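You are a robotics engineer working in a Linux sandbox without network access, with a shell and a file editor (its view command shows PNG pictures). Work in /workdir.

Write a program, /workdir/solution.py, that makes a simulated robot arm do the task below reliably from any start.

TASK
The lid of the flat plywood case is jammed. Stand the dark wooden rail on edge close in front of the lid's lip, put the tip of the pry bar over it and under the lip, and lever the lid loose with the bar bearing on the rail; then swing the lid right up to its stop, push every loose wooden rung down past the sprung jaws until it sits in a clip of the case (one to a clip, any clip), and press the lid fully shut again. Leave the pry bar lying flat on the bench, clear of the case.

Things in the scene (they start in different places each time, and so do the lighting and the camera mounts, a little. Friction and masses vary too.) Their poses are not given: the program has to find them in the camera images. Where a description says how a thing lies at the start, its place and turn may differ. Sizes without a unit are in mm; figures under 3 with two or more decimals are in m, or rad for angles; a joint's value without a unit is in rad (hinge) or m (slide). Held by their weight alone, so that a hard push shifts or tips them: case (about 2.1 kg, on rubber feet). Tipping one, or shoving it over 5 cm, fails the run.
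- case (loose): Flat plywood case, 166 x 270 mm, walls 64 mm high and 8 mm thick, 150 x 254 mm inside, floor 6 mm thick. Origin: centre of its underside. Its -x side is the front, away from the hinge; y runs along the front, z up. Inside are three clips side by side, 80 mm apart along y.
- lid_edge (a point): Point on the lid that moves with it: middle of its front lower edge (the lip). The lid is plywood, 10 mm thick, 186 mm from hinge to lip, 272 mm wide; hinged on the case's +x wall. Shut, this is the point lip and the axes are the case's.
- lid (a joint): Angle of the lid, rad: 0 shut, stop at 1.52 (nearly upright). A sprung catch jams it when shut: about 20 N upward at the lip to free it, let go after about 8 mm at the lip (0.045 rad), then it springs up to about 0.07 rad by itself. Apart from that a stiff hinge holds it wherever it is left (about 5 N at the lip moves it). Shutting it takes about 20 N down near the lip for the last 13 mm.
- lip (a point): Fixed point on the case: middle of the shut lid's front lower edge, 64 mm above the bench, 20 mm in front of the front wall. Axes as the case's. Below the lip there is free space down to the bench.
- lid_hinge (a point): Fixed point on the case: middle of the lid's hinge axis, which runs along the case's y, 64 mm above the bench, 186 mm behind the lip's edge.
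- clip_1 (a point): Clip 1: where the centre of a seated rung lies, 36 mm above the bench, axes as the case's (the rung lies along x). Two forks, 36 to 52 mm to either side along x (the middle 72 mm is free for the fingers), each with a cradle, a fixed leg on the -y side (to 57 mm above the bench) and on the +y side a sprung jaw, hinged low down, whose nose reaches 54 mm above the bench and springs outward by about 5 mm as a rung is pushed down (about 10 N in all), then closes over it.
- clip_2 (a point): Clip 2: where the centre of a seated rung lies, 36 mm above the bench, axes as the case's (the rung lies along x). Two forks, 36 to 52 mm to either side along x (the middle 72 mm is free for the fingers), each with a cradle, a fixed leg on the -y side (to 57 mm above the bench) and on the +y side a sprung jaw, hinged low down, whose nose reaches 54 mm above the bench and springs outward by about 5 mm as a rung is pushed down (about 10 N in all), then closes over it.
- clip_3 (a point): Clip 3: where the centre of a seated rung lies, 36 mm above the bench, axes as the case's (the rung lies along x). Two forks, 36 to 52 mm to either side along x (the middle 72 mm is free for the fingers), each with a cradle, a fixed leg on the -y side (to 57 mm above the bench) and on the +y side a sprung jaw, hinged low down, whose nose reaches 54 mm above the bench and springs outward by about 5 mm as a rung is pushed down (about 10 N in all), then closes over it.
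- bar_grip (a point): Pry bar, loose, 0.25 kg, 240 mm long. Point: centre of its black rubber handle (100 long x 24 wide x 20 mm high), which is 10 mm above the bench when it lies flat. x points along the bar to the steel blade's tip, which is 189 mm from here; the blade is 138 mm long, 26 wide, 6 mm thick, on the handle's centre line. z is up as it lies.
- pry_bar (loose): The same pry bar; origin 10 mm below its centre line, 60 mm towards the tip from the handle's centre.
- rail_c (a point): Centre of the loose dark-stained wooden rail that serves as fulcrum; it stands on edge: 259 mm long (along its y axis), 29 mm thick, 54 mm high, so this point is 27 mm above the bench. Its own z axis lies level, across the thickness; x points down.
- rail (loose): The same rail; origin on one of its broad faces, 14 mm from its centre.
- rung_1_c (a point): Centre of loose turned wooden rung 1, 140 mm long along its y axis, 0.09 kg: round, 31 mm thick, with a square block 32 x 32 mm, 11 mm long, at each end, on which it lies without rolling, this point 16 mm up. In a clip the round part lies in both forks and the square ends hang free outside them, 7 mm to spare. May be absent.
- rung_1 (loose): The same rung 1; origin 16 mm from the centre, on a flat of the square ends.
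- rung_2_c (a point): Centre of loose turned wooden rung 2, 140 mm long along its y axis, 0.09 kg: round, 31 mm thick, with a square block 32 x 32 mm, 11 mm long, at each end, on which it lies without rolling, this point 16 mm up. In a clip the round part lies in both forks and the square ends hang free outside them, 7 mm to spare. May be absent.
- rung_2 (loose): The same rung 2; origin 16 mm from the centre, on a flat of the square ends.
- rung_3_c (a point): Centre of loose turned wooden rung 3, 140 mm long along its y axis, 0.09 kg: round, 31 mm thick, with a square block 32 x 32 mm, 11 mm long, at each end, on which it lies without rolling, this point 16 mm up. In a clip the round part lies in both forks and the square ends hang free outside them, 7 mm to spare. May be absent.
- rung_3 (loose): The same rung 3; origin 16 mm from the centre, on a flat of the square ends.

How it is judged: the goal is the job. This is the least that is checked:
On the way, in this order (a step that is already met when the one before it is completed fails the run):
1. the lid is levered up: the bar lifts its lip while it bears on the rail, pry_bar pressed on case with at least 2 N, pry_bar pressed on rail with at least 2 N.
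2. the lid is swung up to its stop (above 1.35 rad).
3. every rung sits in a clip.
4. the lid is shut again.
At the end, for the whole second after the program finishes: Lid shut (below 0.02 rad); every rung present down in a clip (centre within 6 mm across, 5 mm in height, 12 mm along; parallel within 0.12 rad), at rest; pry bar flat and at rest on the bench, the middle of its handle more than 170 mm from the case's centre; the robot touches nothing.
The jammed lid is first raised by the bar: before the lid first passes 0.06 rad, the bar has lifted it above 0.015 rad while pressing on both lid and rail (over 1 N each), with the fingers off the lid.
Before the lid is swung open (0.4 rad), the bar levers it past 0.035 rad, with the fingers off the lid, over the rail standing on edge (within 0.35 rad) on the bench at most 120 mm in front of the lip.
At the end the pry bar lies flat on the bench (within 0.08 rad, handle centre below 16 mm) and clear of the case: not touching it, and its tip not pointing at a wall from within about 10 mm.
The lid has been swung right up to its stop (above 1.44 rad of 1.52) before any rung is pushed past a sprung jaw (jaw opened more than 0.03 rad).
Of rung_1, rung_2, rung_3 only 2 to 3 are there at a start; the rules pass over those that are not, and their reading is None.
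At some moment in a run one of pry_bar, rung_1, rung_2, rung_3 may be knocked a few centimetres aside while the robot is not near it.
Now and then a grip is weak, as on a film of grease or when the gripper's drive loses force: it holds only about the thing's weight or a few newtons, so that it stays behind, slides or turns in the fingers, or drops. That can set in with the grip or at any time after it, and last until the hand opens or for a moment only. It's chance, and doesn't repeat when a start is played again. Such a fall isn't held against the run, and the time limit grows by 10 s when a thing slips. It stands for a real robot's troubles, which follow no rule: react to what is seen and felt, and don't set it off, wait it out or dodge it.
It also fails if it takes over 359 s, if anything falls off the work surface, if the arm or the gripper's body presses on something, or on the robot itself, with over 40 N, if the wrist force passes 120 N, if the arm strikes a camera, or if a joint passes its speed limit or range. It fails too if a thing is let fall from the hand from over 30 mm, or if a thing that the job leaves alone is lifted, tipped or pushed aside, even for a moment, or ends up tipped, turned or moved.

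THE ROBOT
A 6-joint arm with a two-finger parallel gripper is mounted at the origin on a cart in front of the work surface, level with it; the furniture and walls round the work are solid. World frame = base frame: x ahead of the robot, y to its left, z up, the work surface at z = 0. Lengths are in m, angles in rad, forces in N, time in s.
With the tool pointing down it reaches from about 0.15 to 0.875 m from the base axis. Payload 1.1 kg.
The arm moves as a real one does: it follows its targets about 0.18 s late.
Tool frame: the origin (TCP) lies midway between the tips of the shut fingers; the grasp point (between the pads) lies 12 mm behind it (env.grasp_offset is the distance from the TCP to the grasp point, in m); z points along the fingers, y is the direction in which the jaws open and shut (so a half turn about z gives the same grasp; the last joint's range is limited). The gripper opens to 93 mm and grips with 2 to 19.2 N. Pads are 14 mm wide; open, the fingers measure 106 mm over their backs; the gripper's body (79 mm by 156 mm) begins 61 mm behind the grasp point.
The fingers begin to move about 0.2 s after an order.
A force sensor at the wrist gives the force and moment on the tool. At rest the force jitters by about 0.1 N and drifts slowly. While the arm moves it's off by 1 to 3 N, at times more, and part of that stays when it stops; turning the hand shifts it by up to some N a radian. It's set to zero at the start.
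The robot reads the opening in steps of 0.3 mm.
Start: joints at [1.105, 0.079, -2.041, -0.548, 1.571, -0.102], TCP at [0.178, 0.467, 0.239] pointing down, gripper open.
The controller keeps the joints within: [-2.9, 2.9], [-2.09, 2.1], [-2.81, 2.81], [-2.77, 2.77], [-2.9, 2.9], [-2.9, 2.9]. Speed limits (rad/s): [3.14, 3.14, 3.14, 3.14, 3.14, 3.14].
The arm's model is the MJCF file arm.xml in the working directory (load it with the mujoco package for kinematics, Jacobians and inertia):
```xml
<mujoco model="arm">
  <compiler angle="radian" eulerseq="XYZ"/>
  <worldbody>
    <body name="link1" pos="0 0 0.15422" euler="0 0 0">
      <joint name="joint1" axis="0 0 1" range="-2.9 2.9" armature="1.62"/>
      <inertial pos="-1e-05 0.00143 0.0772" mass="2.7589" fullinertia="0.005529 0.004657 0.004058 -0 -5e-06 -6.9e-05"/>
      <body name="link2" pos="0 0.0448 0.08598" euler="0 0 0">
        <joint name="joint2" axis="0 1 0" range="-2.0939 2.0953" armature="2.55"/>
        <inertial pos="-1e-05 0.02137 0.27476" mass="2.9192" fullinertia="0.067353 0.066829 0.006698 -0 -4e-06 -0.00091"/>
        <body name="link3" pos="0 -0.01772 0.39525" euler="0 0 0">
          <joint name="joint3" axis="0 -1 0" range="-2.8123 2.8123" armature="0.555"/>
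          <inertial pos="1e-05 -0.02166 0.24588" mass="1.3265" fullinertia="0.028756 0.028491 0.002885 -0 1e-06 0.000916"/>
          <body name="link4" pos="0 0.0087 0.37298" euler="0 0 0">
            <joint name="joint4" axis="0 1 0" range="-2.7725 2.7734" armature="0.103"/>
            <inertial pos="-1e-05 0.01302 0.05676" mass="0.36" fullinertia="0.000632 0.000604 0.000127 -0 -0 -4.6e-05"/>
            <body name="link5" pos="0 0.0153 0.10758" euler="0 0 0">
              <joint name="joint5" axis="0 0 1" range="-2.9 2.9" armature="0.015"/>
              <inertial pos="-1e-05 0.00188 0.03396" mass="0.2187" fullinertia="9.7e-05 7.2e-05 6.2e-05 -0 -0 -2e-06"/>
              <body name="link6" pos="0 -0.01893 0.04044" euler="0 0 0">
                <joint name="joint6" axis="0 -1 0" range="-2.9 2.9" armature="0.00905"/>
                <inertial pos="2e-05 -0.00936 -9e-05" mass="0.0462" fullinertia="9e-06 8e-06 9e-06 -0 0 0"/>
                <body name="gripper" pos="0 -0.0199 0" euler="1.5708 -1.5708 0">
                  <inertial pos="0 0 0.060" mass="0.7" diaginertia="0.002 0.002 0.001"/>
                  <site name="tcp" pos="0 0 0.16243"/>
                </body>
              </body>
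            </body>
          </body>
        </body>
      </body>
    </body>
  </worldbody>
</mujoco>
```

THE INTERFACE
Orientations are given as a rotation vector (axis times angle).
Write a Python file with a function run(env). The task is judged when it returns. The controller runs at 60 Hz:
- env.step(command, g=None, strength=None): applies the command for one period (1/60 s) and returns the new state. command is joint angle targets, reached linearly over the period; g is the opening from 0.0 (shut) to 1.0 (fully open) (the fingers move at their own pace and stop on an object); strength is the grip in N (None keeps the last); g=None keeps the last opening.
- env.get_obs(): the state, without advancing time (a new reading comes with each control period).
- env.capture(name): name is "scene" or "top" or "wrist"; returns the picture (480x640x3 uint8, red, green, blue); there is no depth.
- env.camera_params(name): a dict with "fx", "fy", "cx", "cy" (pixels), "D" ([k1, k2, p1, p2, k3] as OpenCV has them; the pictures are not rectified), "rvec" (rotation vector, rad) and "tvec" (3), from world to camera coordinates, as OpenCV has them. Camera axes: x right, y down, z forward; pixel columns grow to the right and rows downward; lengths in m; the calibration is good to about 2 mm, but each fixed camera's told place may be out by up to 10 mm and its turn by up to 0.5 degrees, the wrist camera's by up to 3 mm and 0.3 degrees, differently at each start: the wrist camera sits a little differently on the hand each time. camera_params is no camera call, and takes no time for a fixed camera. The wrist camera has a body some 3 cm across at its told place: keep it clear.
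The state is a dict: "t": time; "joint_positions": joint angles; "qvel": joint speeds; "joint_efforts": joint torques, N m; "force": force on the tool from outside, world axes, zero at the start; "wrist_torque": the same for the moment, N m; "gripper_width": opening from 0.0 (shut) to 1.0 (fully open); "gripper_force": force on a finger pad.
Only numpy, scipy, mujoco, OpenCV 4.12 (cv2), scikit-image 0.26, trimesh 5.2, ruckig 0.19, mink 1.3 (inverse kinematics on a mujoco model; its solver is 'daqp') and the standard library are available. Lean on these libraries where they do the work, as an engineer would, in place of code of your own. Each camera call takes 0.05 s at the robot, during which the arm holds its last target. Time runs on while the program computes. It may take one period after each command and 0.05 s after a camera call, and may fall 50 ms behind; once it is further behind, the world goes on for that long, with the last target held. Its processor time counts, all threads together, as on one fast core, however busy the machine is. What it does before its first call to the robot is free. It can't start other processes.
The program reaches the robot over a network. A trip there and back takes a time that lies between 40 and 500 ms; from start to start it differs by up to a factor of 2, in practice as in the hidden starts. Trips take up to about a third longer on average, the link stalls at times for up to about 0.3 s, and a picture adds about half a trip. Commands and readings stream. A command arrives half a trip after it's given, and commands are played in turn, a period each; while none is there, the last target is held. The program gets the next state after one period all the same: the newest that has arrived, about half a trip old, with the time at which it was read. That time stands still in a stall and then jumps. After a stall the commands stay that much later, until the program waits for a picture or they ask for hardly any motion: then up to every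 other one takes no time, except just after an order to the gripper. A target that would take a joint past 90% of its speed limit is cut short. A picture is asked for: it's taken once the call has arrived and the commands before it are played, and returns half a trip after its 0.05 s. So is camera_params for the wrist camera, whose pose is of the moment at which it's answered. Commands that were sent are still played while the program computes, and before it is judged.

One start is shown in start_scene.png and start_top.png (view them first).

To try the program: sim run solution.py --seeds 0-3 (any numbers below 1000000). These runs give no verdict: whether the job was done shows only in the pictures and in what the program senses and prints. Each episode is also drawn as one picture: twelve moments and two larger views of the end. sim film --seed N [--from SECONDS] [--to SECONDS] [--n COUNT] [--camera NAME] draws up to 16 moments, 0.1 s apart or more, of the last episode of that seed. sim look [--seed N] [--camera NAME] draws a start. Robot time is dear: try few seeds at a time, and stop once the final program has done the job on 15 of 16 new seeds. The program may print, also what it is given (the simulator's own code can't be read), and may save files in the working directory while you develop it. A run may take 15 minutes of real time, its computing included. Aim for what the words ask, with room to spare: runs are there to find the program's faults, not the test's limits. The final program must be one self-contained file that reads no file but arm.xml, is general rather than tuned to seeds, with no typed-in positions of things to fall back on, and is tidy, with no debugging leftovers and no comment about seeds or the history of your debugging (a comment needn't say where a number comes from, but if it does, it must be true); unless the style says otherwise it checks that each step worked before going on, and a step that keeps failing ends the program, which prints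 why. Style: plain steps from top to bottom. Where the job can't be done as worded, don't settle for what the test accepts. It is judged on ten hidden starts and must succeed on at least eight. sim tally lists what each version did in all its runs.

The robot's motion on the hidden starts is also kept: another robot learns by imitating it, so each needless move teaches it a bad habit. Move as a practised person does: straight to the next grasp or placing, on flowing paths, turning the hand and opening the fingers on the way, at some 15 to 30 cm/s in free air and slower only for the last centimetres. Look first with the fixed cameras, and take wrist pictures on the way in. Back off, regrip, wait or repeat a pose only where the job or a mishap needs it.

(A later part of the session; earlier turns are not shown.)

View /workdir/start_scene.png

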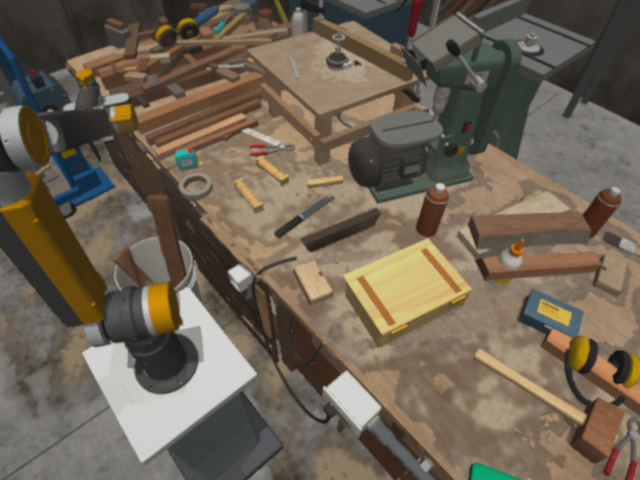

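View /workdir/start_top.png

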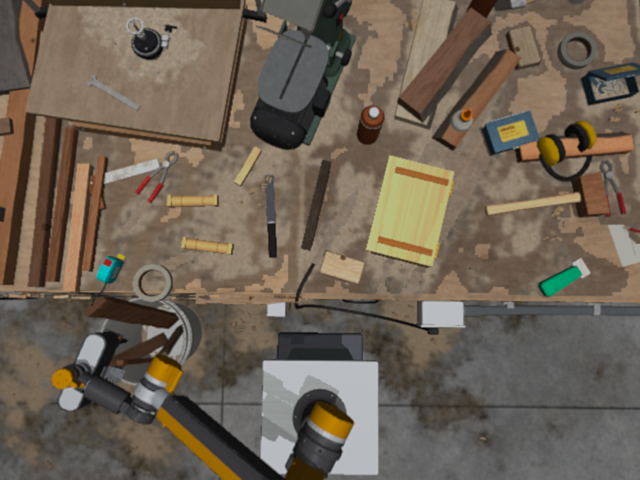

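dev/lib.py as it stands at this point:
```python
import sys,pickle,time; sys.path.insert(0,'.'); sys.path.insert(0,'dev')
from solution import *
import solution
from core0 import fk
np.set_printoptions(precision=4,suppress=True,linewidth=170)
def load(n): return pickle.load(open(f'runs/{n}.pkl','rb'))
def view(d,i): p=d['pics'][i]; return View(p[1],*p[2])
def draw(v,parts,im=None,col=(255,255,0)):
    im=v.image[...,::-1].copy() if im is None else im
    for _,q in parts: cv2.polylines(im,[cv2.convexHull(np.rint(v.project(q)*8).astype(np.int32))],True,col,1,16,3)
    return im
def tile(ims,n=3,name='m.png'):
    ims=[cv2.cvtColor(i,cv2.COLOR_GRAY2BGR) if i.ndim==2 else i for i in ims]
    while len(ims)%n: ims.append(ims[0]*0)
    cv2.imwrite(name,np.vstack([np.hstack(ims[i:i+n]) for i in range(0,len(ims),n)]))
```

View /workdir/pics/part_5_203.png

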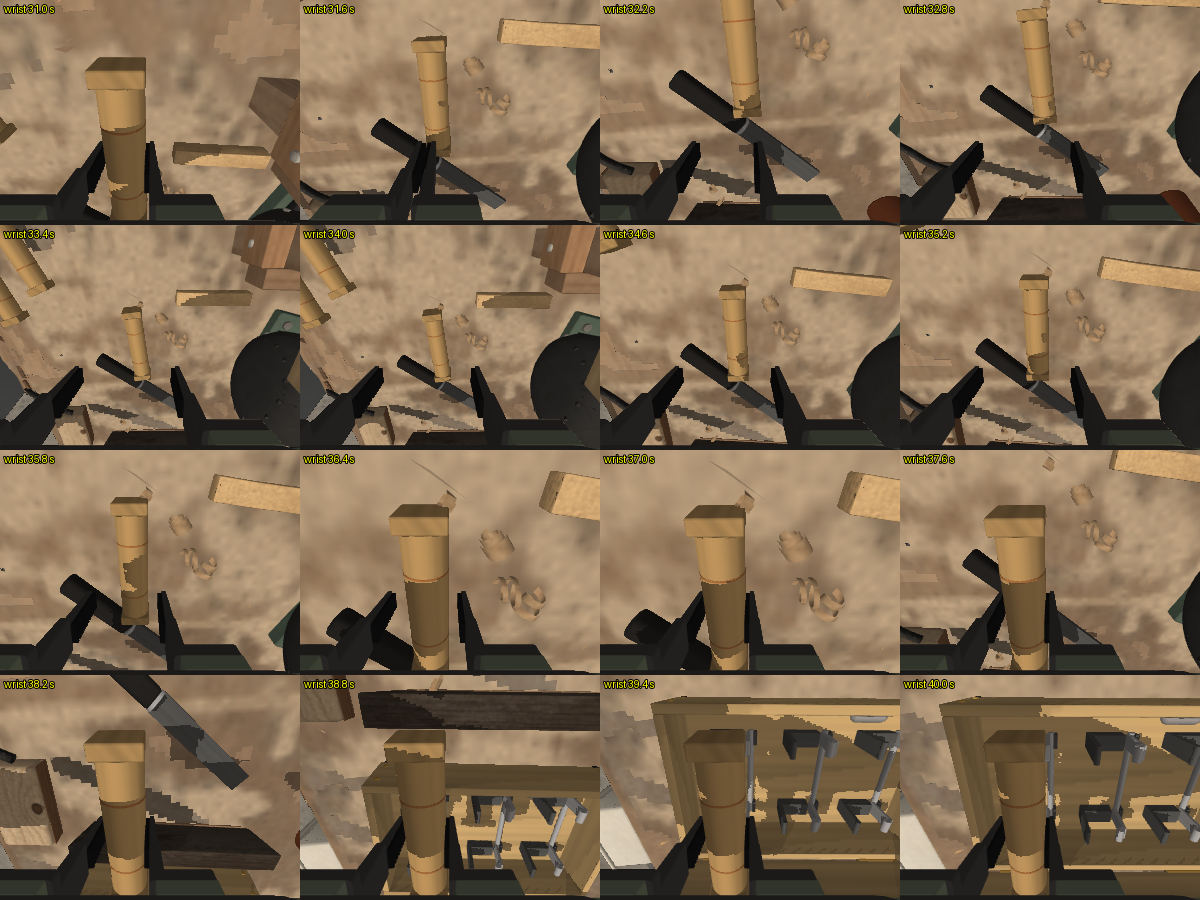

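```bash
cd /workdir && sim film --seed 203 --from 30.1 --to 31.7 --n 16 --camera wrist
```

View /workdir/pics/part_6_203.png

```text
picture: /workdir/pics/part_6_203.png
```

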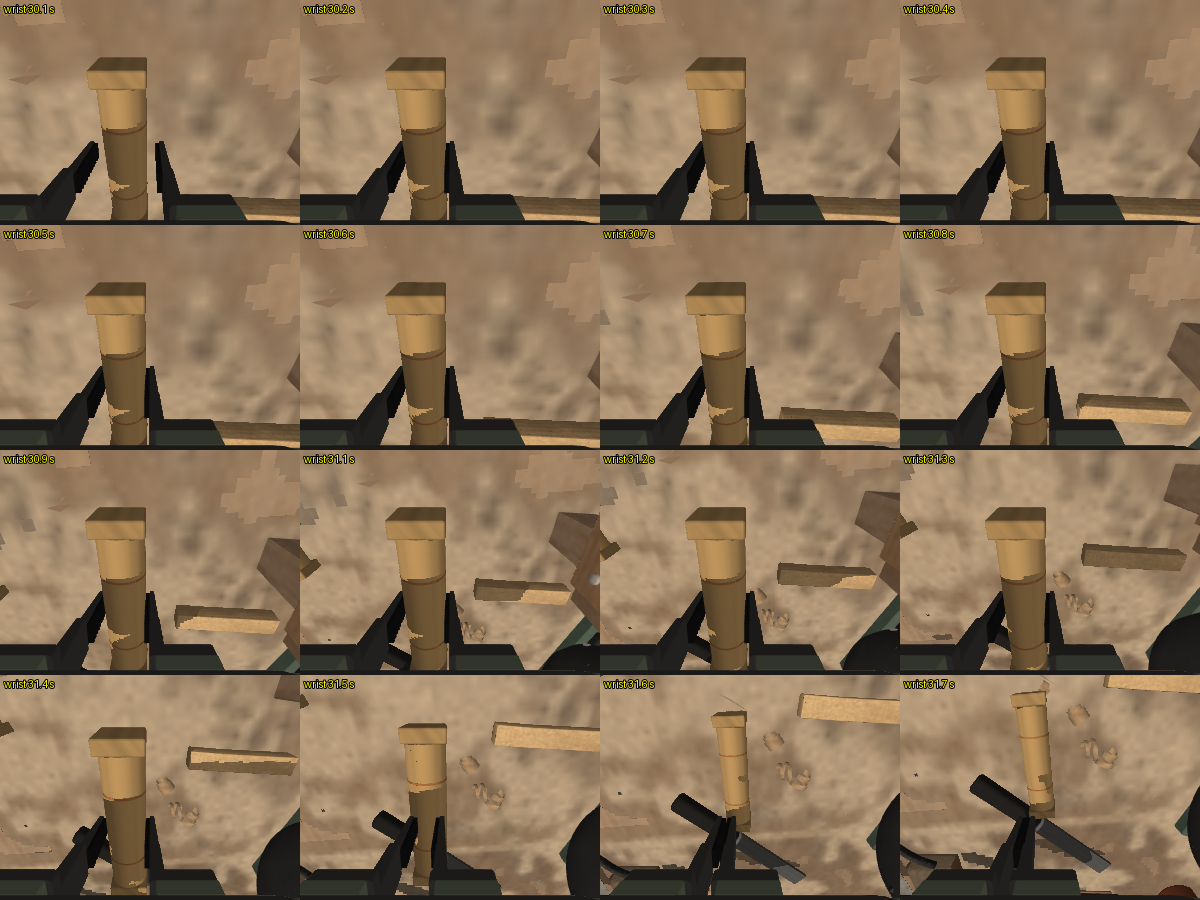

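```bash
cd /workdir && sim run solution.py --seeds 204-207; sim tally | tail -1
```

```text
seed 204: ran (53.08 s, 0.67 s of it while the program computed)
  peaks (forces smoothed over 0.04 s; joint_speed as a share of its limit): {'wrist_N': 12.12, 'joint_speed': 0.55}
  printed:
    Done: 2 rungs are clipped in and the lid is shut.
seed 205: ran (75.14 s, 0.47 s of it while the program computed)
  peaks (forces smoothed over 0.04 s; joint_speed as a share of its limit): {'wrist_N': 14.55, 'joint_speed': 0.56}
  printed:
    Done: 3 rungs are clipped in and the lid is shut.
seed 206: ran (63.23 s, 0.81 s of it while the program computed)
  peaks (forces smoothed over 0.04 s; joint_speed as a share of its limit): {'wrist_N': 12.15, 'joint_speed': 0.56}
  printed:
    Done: 3 rungs are clipped in and the lid is shut.
seed 207: ran (62.15 s, 0.61 s of it while the program computed)
  peaks (forces smoothed over 0.04 s; joint_speed as a share of its limit): {'wrist_N': 14.0, 'joint_speed': 0.55}
  printed:
    Done: 2 rungs are clipped in and the lid is shut.
seed 204 drawn, picture: /workdir/pics/film_34_204.png
seed 205 drawn, picture: /workdir/pics/film_34_205.png
seed 206 drawn, picture: /workdir/pics/film_34_206.png
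seed 207 drawn, picture: /workdir/pics/film_34_207.png
4 run
version 22, solution.py as it stands: 8 runs, on seeds 200-207; peak wrist force 15 N, highest fall 42 mm, largest shift of a thing to be left alone 0 mm
```

View /workdir/pics/film_34_205.png

View /workdir/pics/film_34_207.png

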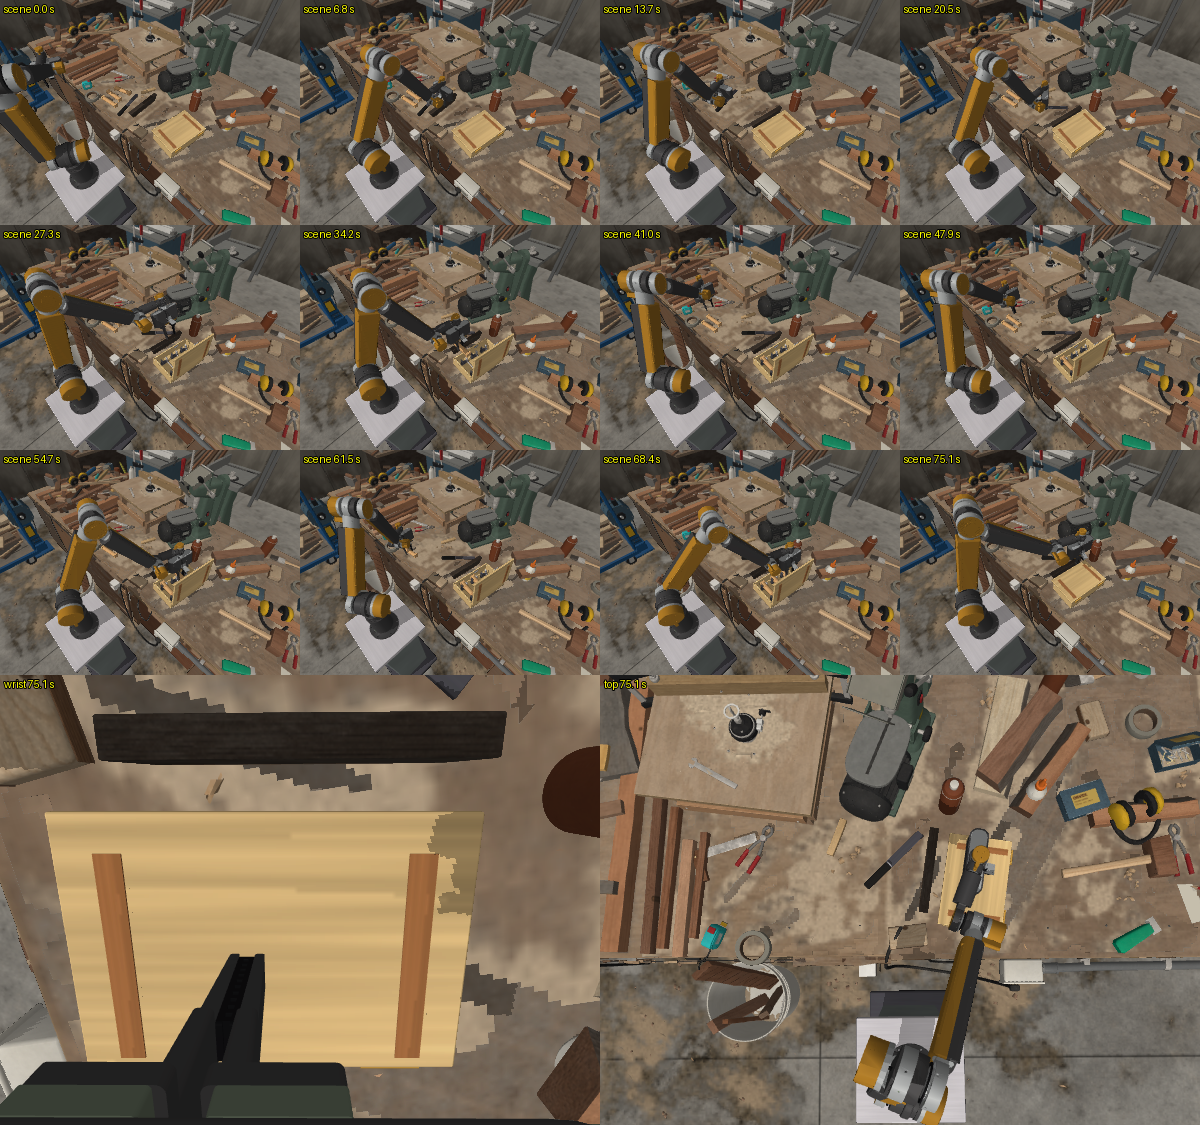

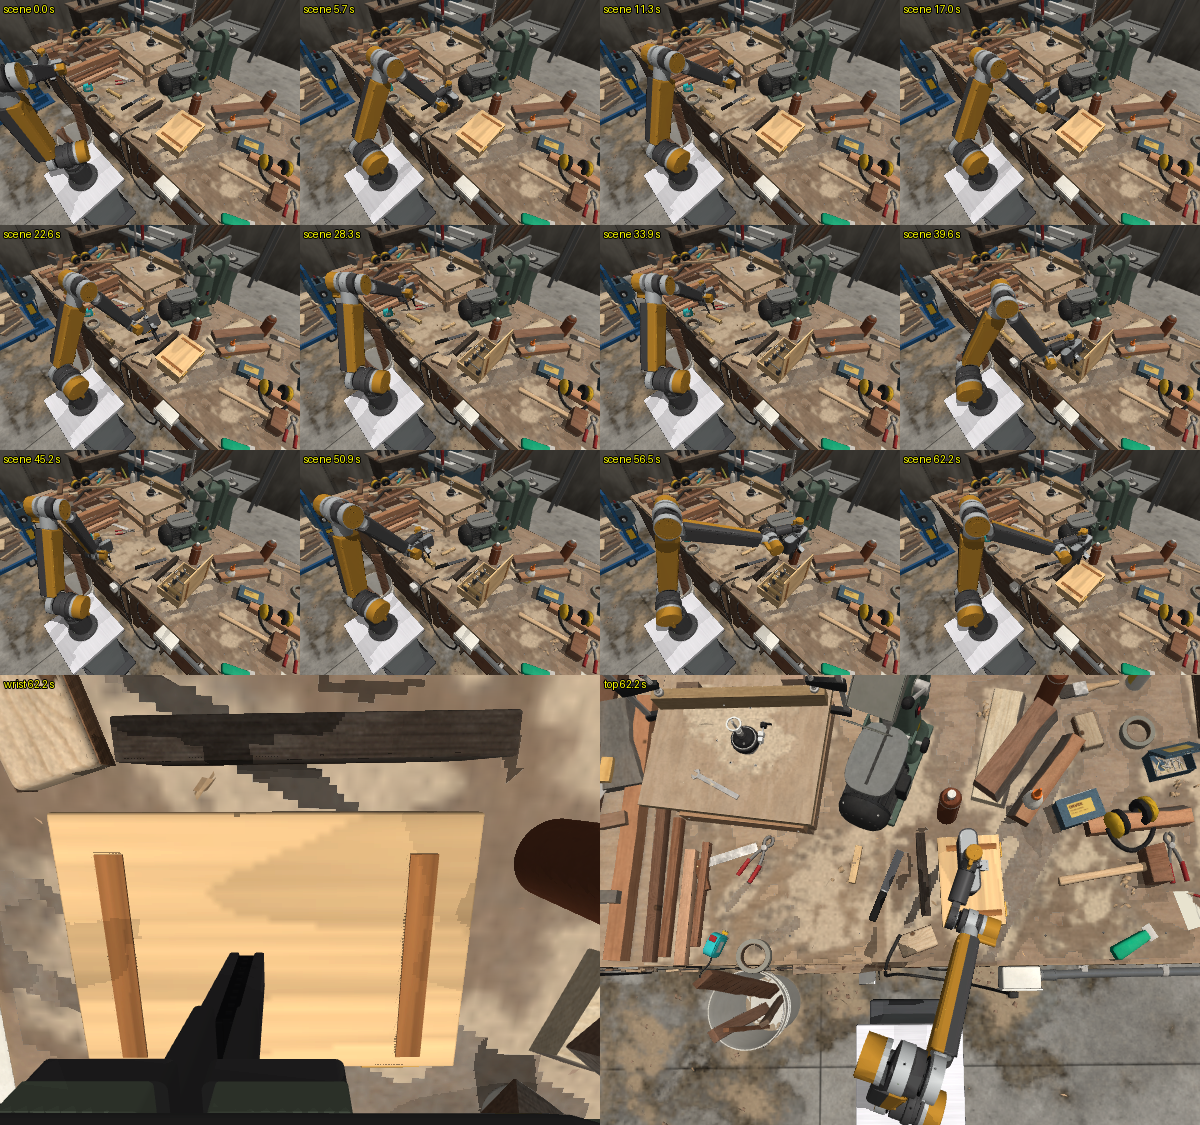

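```bash
cd /workdir && sim film --seed 205 --from 40.5 --to 51 --n 16 --camera wrist; sim film --seed 207 --from 28.5 --to 36 --n 16 --camera wrist; sim film --seed 207 --from 43.5 --to 51 --n 16 --camera wrist; sim run solution.py --seeds 208-211; sim tally | tail -1
```

```text
picture: /workdir/pics/part_7_205.png
picture: /workdir/pics/part_8_207.png
picture: /workdir/pics/part_9_207.png
seed 208: ran (66.85 s, 0.67 s of it while the program computed)
  peaks (forces smoothed over 0.04 s; joint_speed as a share of its limit): {'wrist_N': 12.36, 'joint_speed': 0.53}
  printed:
    Done: 3 rungs are clipped in and the lid is shut.
seed 209: ran (72.53 s, 0.57 s of it while the program computed)
  peaks (forces smoothed over 0.04 s; joint_speed as a share of its limit): {'wrist_N': 12.49, 'joint_speed': 0.55}
  printed:
    Done: 3 rungs are clipped in and the lid is shut.
seed 210: ran (63.63 s, 0.51 s of it while the program computed)
  peaks (forces smoothed over 0.04 s; joint_speed as a share of its limit): {'wrist_N': 15.17, 'joint_speed': 0.66}
  printed:
    Done: 2 rungs are clipped in and the lid is shut.
seed 211: ran (57.25 s, 0.28 s of it while the program computed)
  peaks (forces smoothed over 0.04 s; joint_speed as a share of its limit): {'wrist_N': 12.08, 'joint_speed': 0.68}
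  printed:
    Done: 2 rungs are clipped in and the lid is shut.
seed 208 drawn, picture: /workdir/pics/film_38_208.png
seed 209 drawn, picture: /workdir/pics/film_38_209.png
seed 210 drawn, picture: /workdir/pics/film_38_210.png
seed 211 drawn, picture: /workdir/pics/film_38_211.png
4 run
version 22, solution.py as it stands: 12 runs, on seeds 200-211; peak wrist force 15 N, highest fall 42 mm, largest shift of a thing to be left alone 0 mm
```

View /workdir/pics/part_7_205.png

View /workdir/pics/part_8_207.png

View /workdir/pics/part_9_207.png

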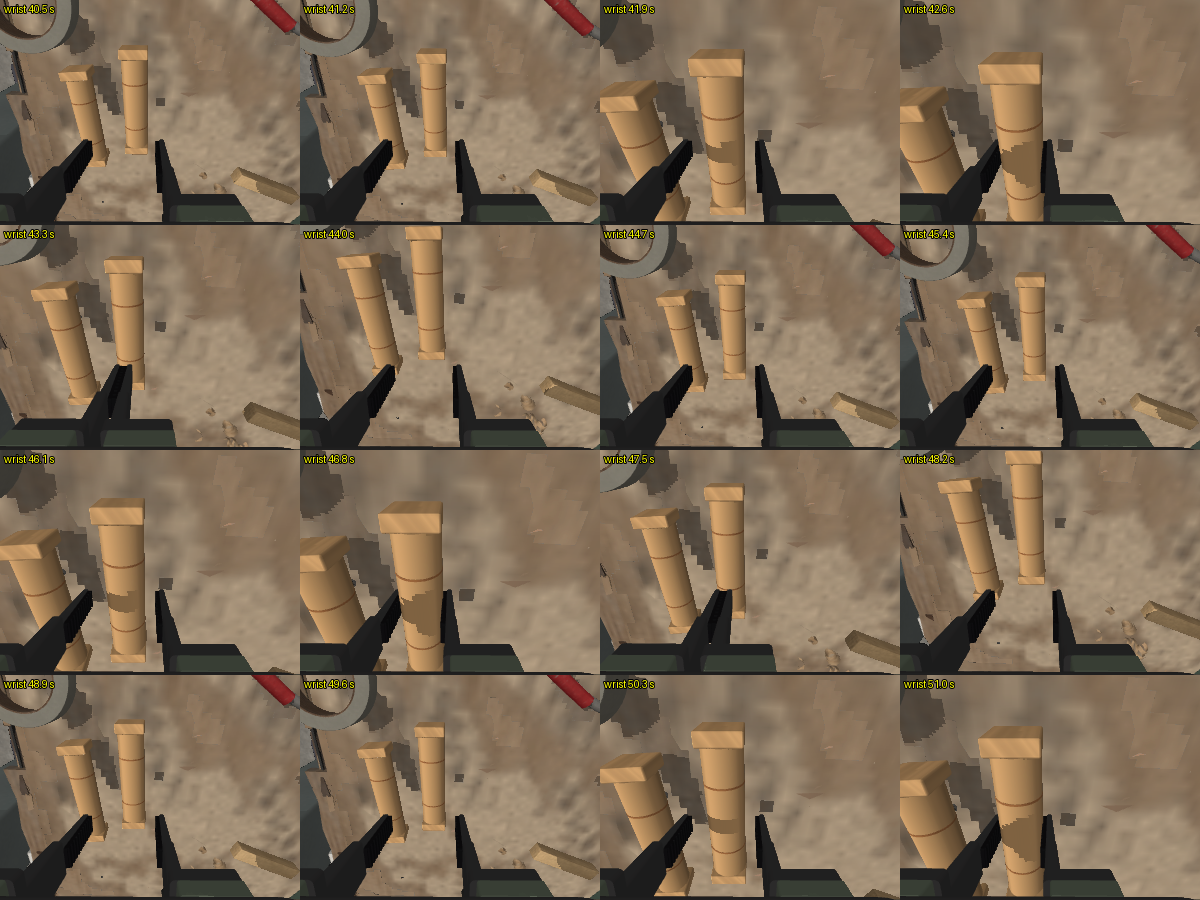

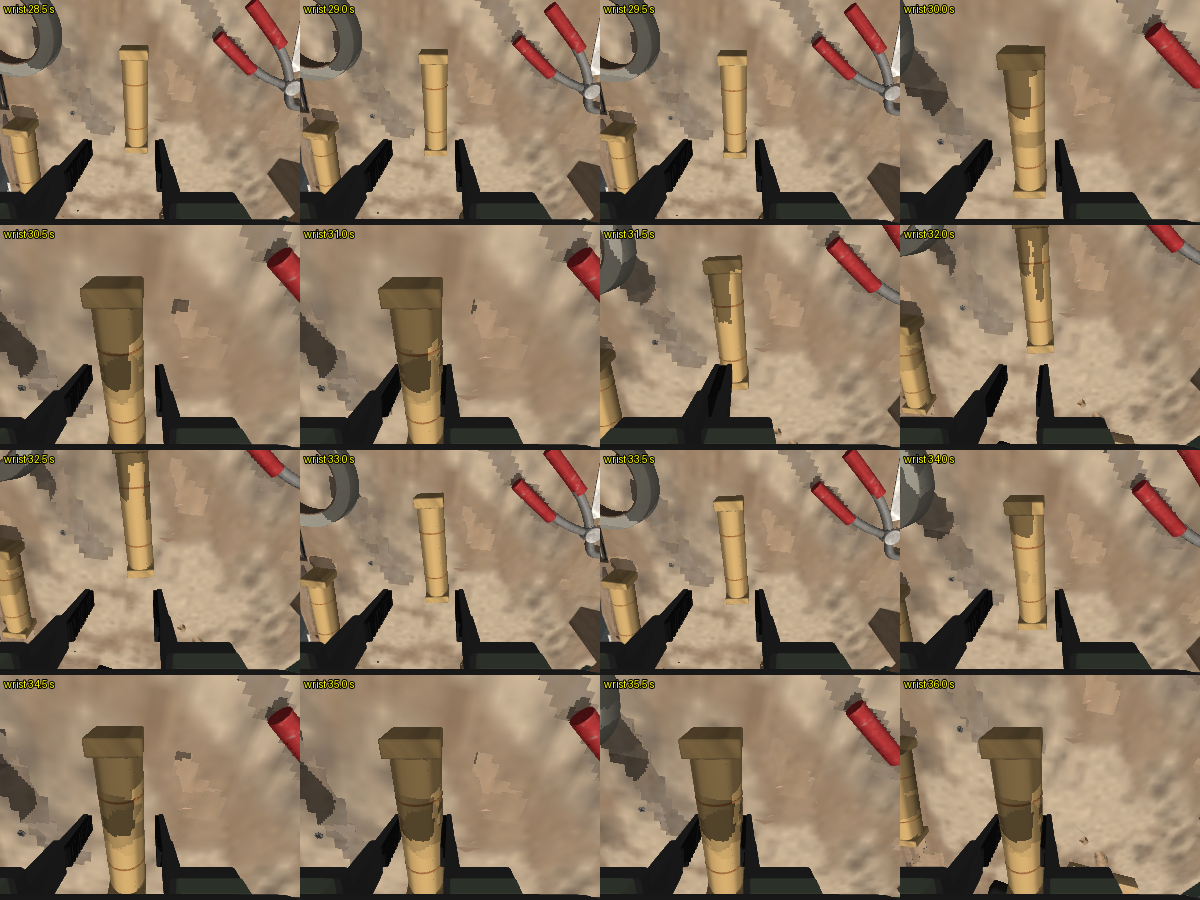

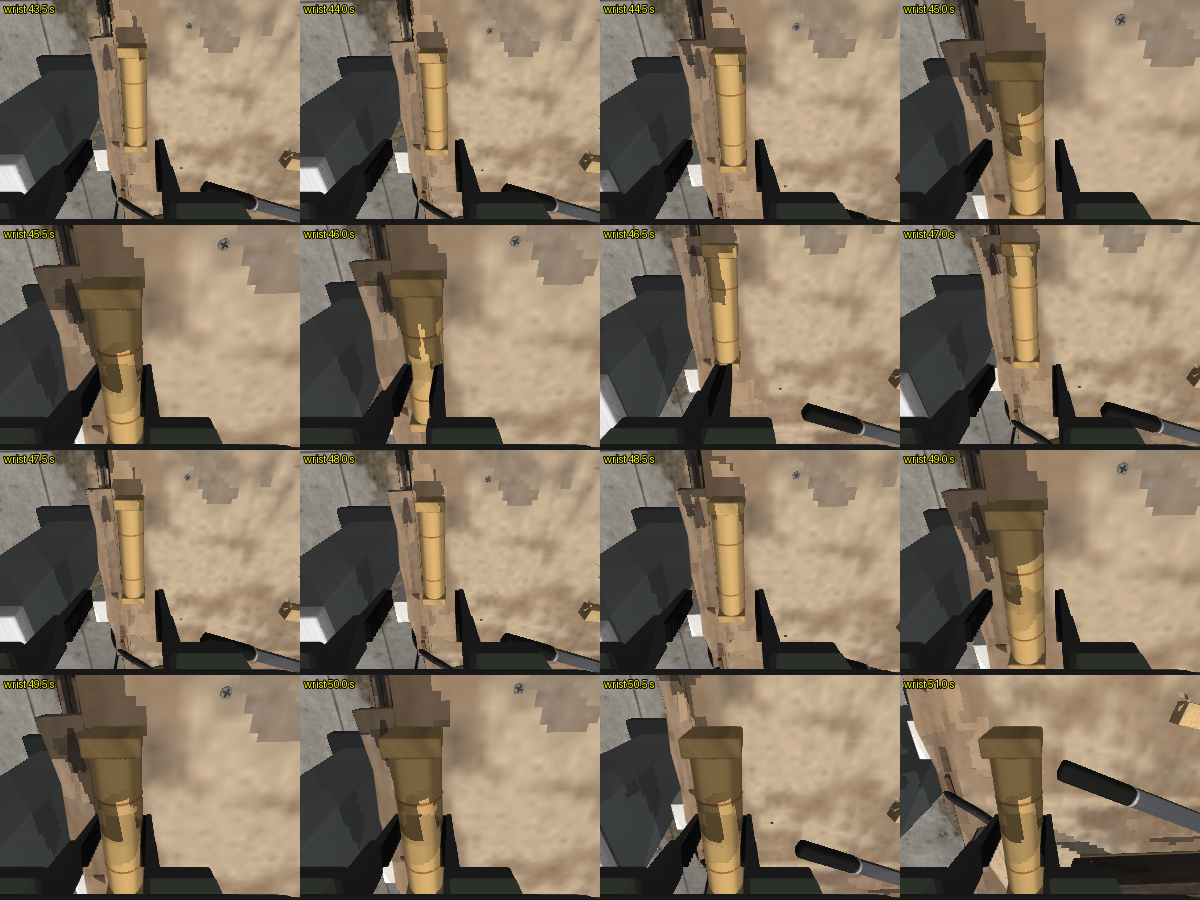

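```bash
cd /workdir && sim run solution.py --seeds 212-215; sim tally | tail -1; python - <<'E'
import cv2,glob,numpy as np
T=[]
for s in (204,206,*range(208,216)):
    m=cv2.imread(sorted(glob.glob(f'pics/film_*_{s}.png'))[-1]); e=np.hstack([cv2.resize(m[675:,:600],(400,300)),m[750:1050,620:1150]]).copy(); cv2.putText(e,str(s),(5,40),0,.9,(255,255,0),2); T.append(e)
cv2.imwrite('m.png',np.vstack([np.hstack(T[i:i+2]) for i in range(0,10,2)]))
E
```

View /workdir/m.png

```text
seed 212: ran (55.6 s, 0.57 s of it while the program computed)
  peaks (forces smoothed over 0.04 s; joint_speed as a share of its limit): {'wrist_N': 13.95, 'joint_speed': 0.83}
  printed:
    Done: 2 rungs are clipped in and the lid is shut.
seed 213: ran (69.73 s, 0.51 s of it while the program computed)
  peaks (forces smoothed over 0.04 s; joint_speed as a share of its limit): {'wrist_N': 13.92, 'joint_speed': 0.54}
  printed:
    Done: 3 rungs are clipped in and the lid is shut.
seed 214: ran (66.58 s, 0.53 s of it while the program computed)
  peaks (forces smoothed over 0.04 s; joint_speed as a share of its limit): {'wrist_N': 14.06, 'joint_speed': 0.87}
  printed:
    Done: 3 rungs are clipped in and the lid is shut.
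seed 215: ran (65.94 s, 0.5 s of it while the program computed)
  peaks (forces smoothed over 0.04 s; joint_speed as a share of its limit): {'wrist_N': 12.17, 'joint_speed': 0.72}
  printed:
    Done: 3 rungs are clipped in and the lid is shut.
seed 212 drawn, picture: /workdir/pics/film_42_212.png
seed 213 drawn, picture: /workdir/pics/film_42_213.png
seed 214 drawn, picture: /workdir/pics/film_42_214.png
seed 215 drawn, picture: /workdir/pics/film_42_215.png
4 run
version 22, solution.py as it stands: 16 runs, on seeds 200-215; peak wrist force 15 N, highest fall 42 mm, largest shift of a thing to be left alone 0 mm
```

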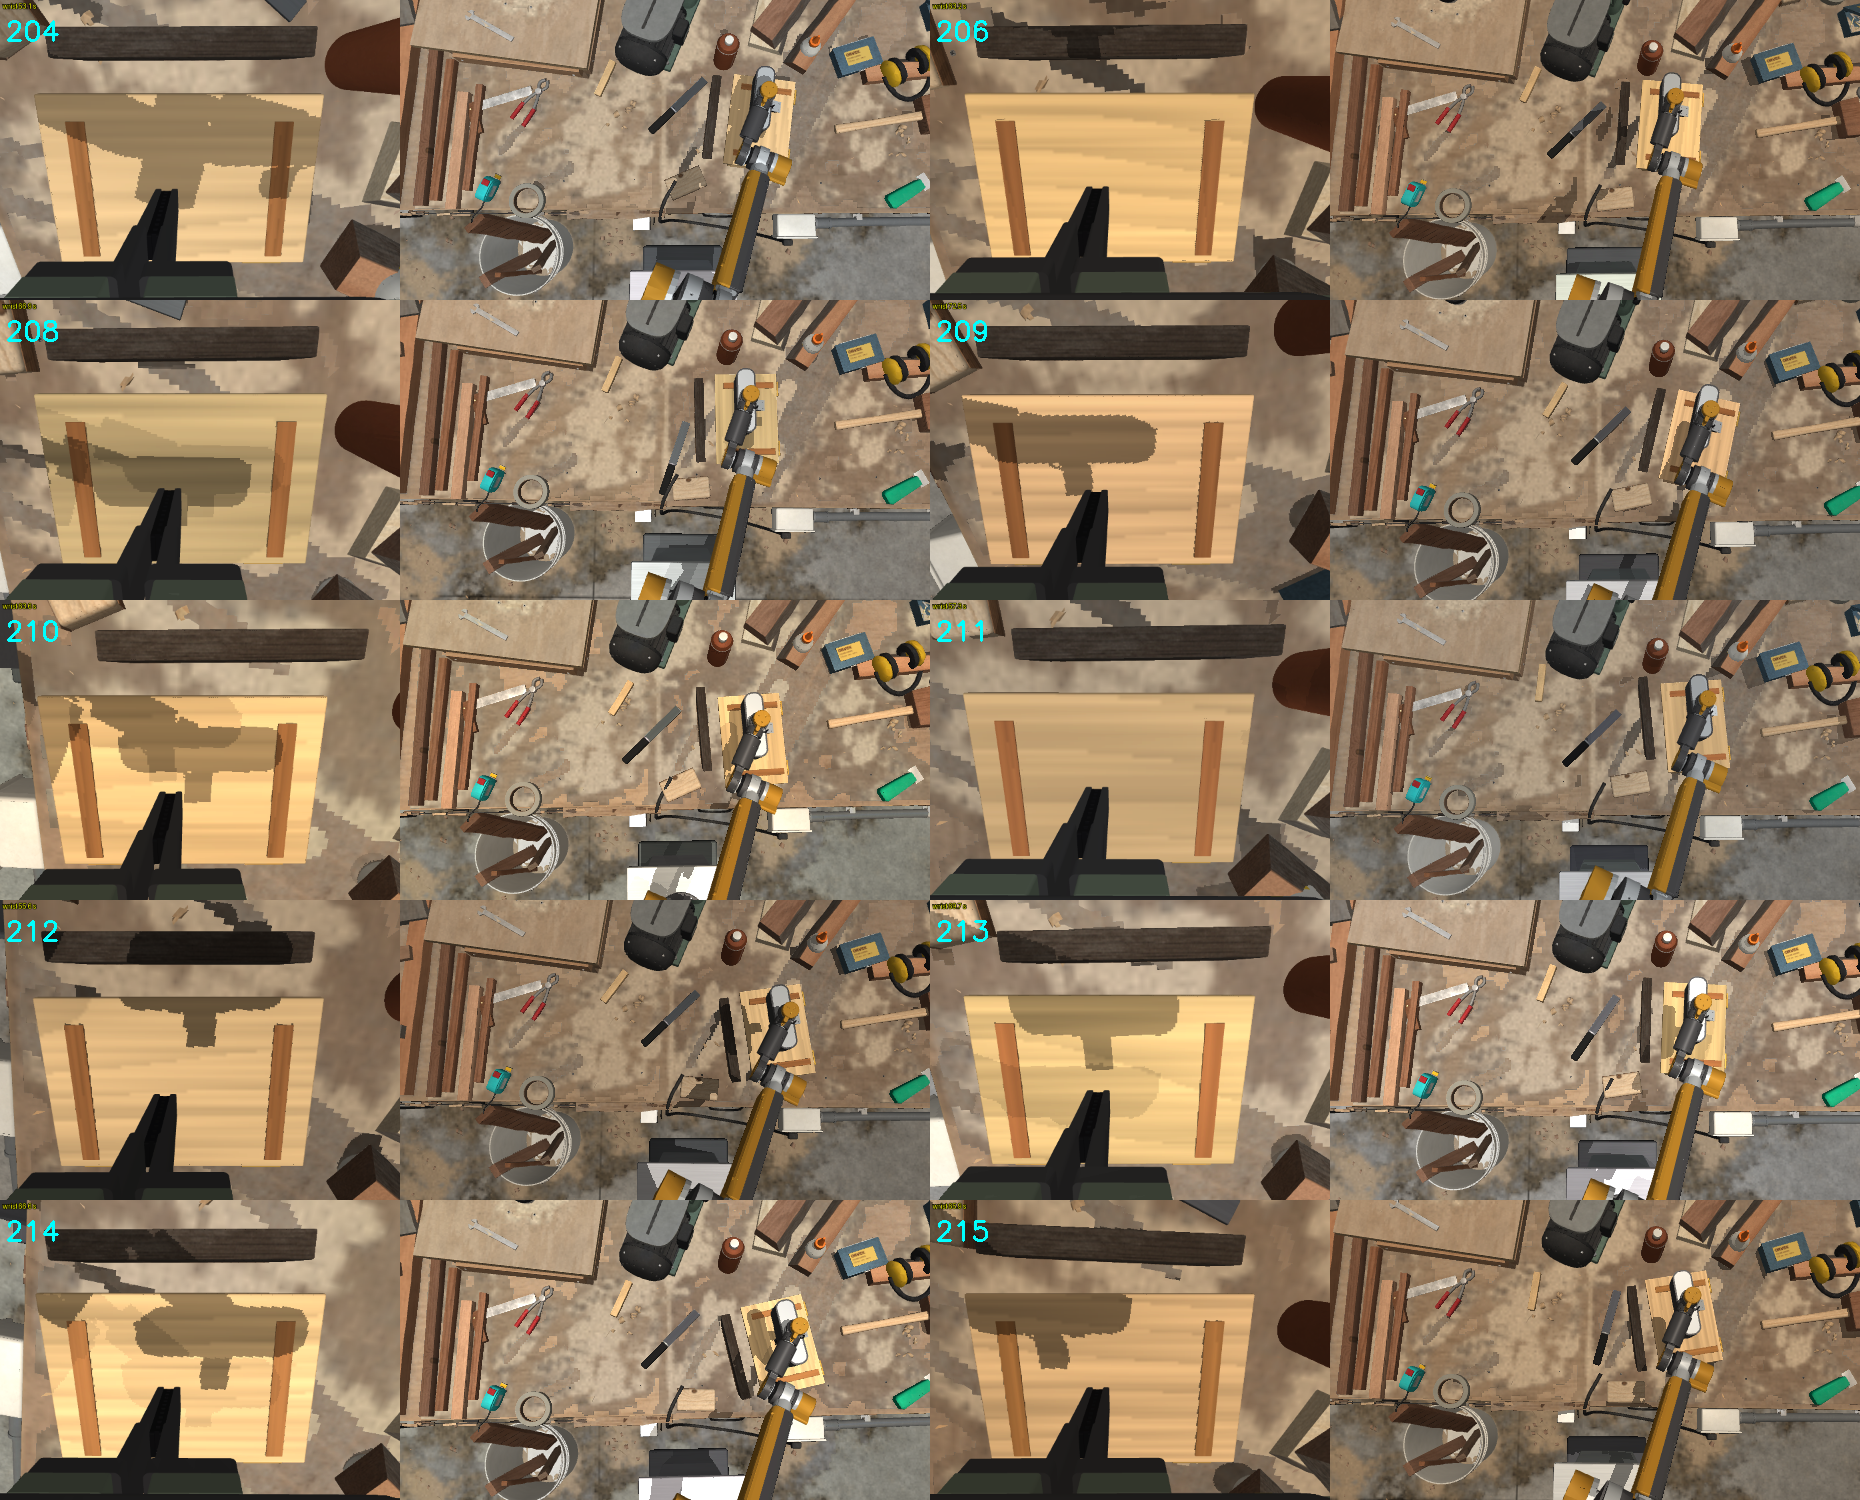

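```bash
cd /workdir && python - <<'E'
import sys; sys.path.insert(0,'dev')
from lib import *
for n in (43558,50785,46115,42981):
    L=load(n)['log']; Q=np.array([l[1] for l in L]); V=np.abs(np.diff(Q,axis=0))*60/3.14; A=np.abs([l[2]['qvel'] for l in L])/3.14
    i,j=np.unravel_index(V.argmax(),V.shape); k,m=np.unravel_index(A.argmax(),A.shape)
    print(n,'cmd',round(V.max(),2),'joint',j+1,L[i][4],round(L[i][2]['t'],1),L[i][0],'| measured',round(A.max(),2),'joint',m+1,L[k][4],round(L[k][2]['t'],1))
# the same motion for cases turned and placed as far as they come
m=mujoco.MjModel.from_xml_path('arm.xml')
class Env:
    def get_obs(s): return dict(joint_positions=np.array([1.105,.079,-2.041,-.548,1.571,-.102]),force=np.zeros(3),gripper_width=1)
    def camera_params(s,n): return dict(rvec=np.zeros(3),tvec=np.zeros(3))
    def step(s,q,g,f): s.Q.append(q.copy()); return dict(joint_positions=q.copy(),force=np.zeros(3),gripper_width=1)
for case in ([.55,-.23,-1.57],[.5,-.28,-1.33],[.47,-.16,-1.33],[.47,-.3,-1.8],[.47,-.16,-1.8]):
    e=Env(); e.Q=[]; r=Robot(e); case=np.array(case); r.move(Leg(np.array([.5,.1,.005,-.5,0]))); e.Q=[]
    under,back=lifting_pose(case,.03),np.r_[turn(case[2])@[-.8,0,.6],0,0]
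    r.go(rise(r,.09,.04),Leg(under+.07*back,blend=.035),Leg(under+.025*back,blend=.018),Leg(under,SLOW,.003),Leg([lifting_pose(case,a) for a in np.linspace(.1,1.4,14)],.16,.01),Leg(lifting_pose(case,1.53),.06))
    V=np.abs(np.diff(e.Q,axis=0))*60/3.14; print(case,V.max(0),V.argmax(0),len(V))
E
grep -n "seed\|print(" solution.py; wc -l solution.py; sim tally | tail -1
```

```text
43558 cmd 0.78 joint 4 swing_lid_up 27.6 [ 0.4416 -0.0115  0.0972  1.6163  0.8126] | measured 0.67 joint 4 swing_lid_up 27.9
50785 cmd 0.57 joint 6 swing_lid_up 21.7 [ 0.5474  0.0781  0.0912 -0.2989  0.1353] | measured 0.54 joint 6 lever_lid 19.1
46115 cmd 0.62 joint 6 swing_lid_up 22.0 [ 0.5678  0.1037  0.0911 -0.4936  0.1227] | measured 0.57 joint 6 swing_lid_up 22.7
42981 cmd 0.56 joint 6 swing_lid_up 21.2 [ 0.527   0.1037  0.0912 -0.1328  0.1392] | measured 0.54 joint 6 lever_lid 18.6
[ 0.55 -0.23 -1.57] [0.1279 0.2006 0.2373 0.6404 0.3612 0.5858] [240  20 103 106  95  45] 281
[ 0.5  -0.28 -1.33] [0.1122 0.3739 0.2775 1.1607 0.329  0.8187] [218 114 104 111  90 110] 289
[ 0.47 -0.16 -1.33] [0.1499 0.269  0.3064 0.821  0.3246 0.5632] [240 123 109 114  98  46] 289
[ 0.47 -0.3  -1.8 ] [0.1398 0.2006 0.2303 0.5565 0.3978 0.6157] [233  20  97 100  92  45] 274
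[ 0.47 -0.16 -1.8 ] [0.1584 0.2006 0.1732 0.4    0.3747 0.5487] [234  20  98  47  93  45] 274
1072:        print(f"Done: {len(bench.filled)} rungs are clipped in and the lid is shut.")
1074:        print(f"Stopped: {reason}.")
1074 solution.py
version 22, solution.py as it stands: 16 runs, on seeds 200-215; peak wrist force 15 N, highest fall 42 mm, largest shift of a thing to be left alone 0 mm
```

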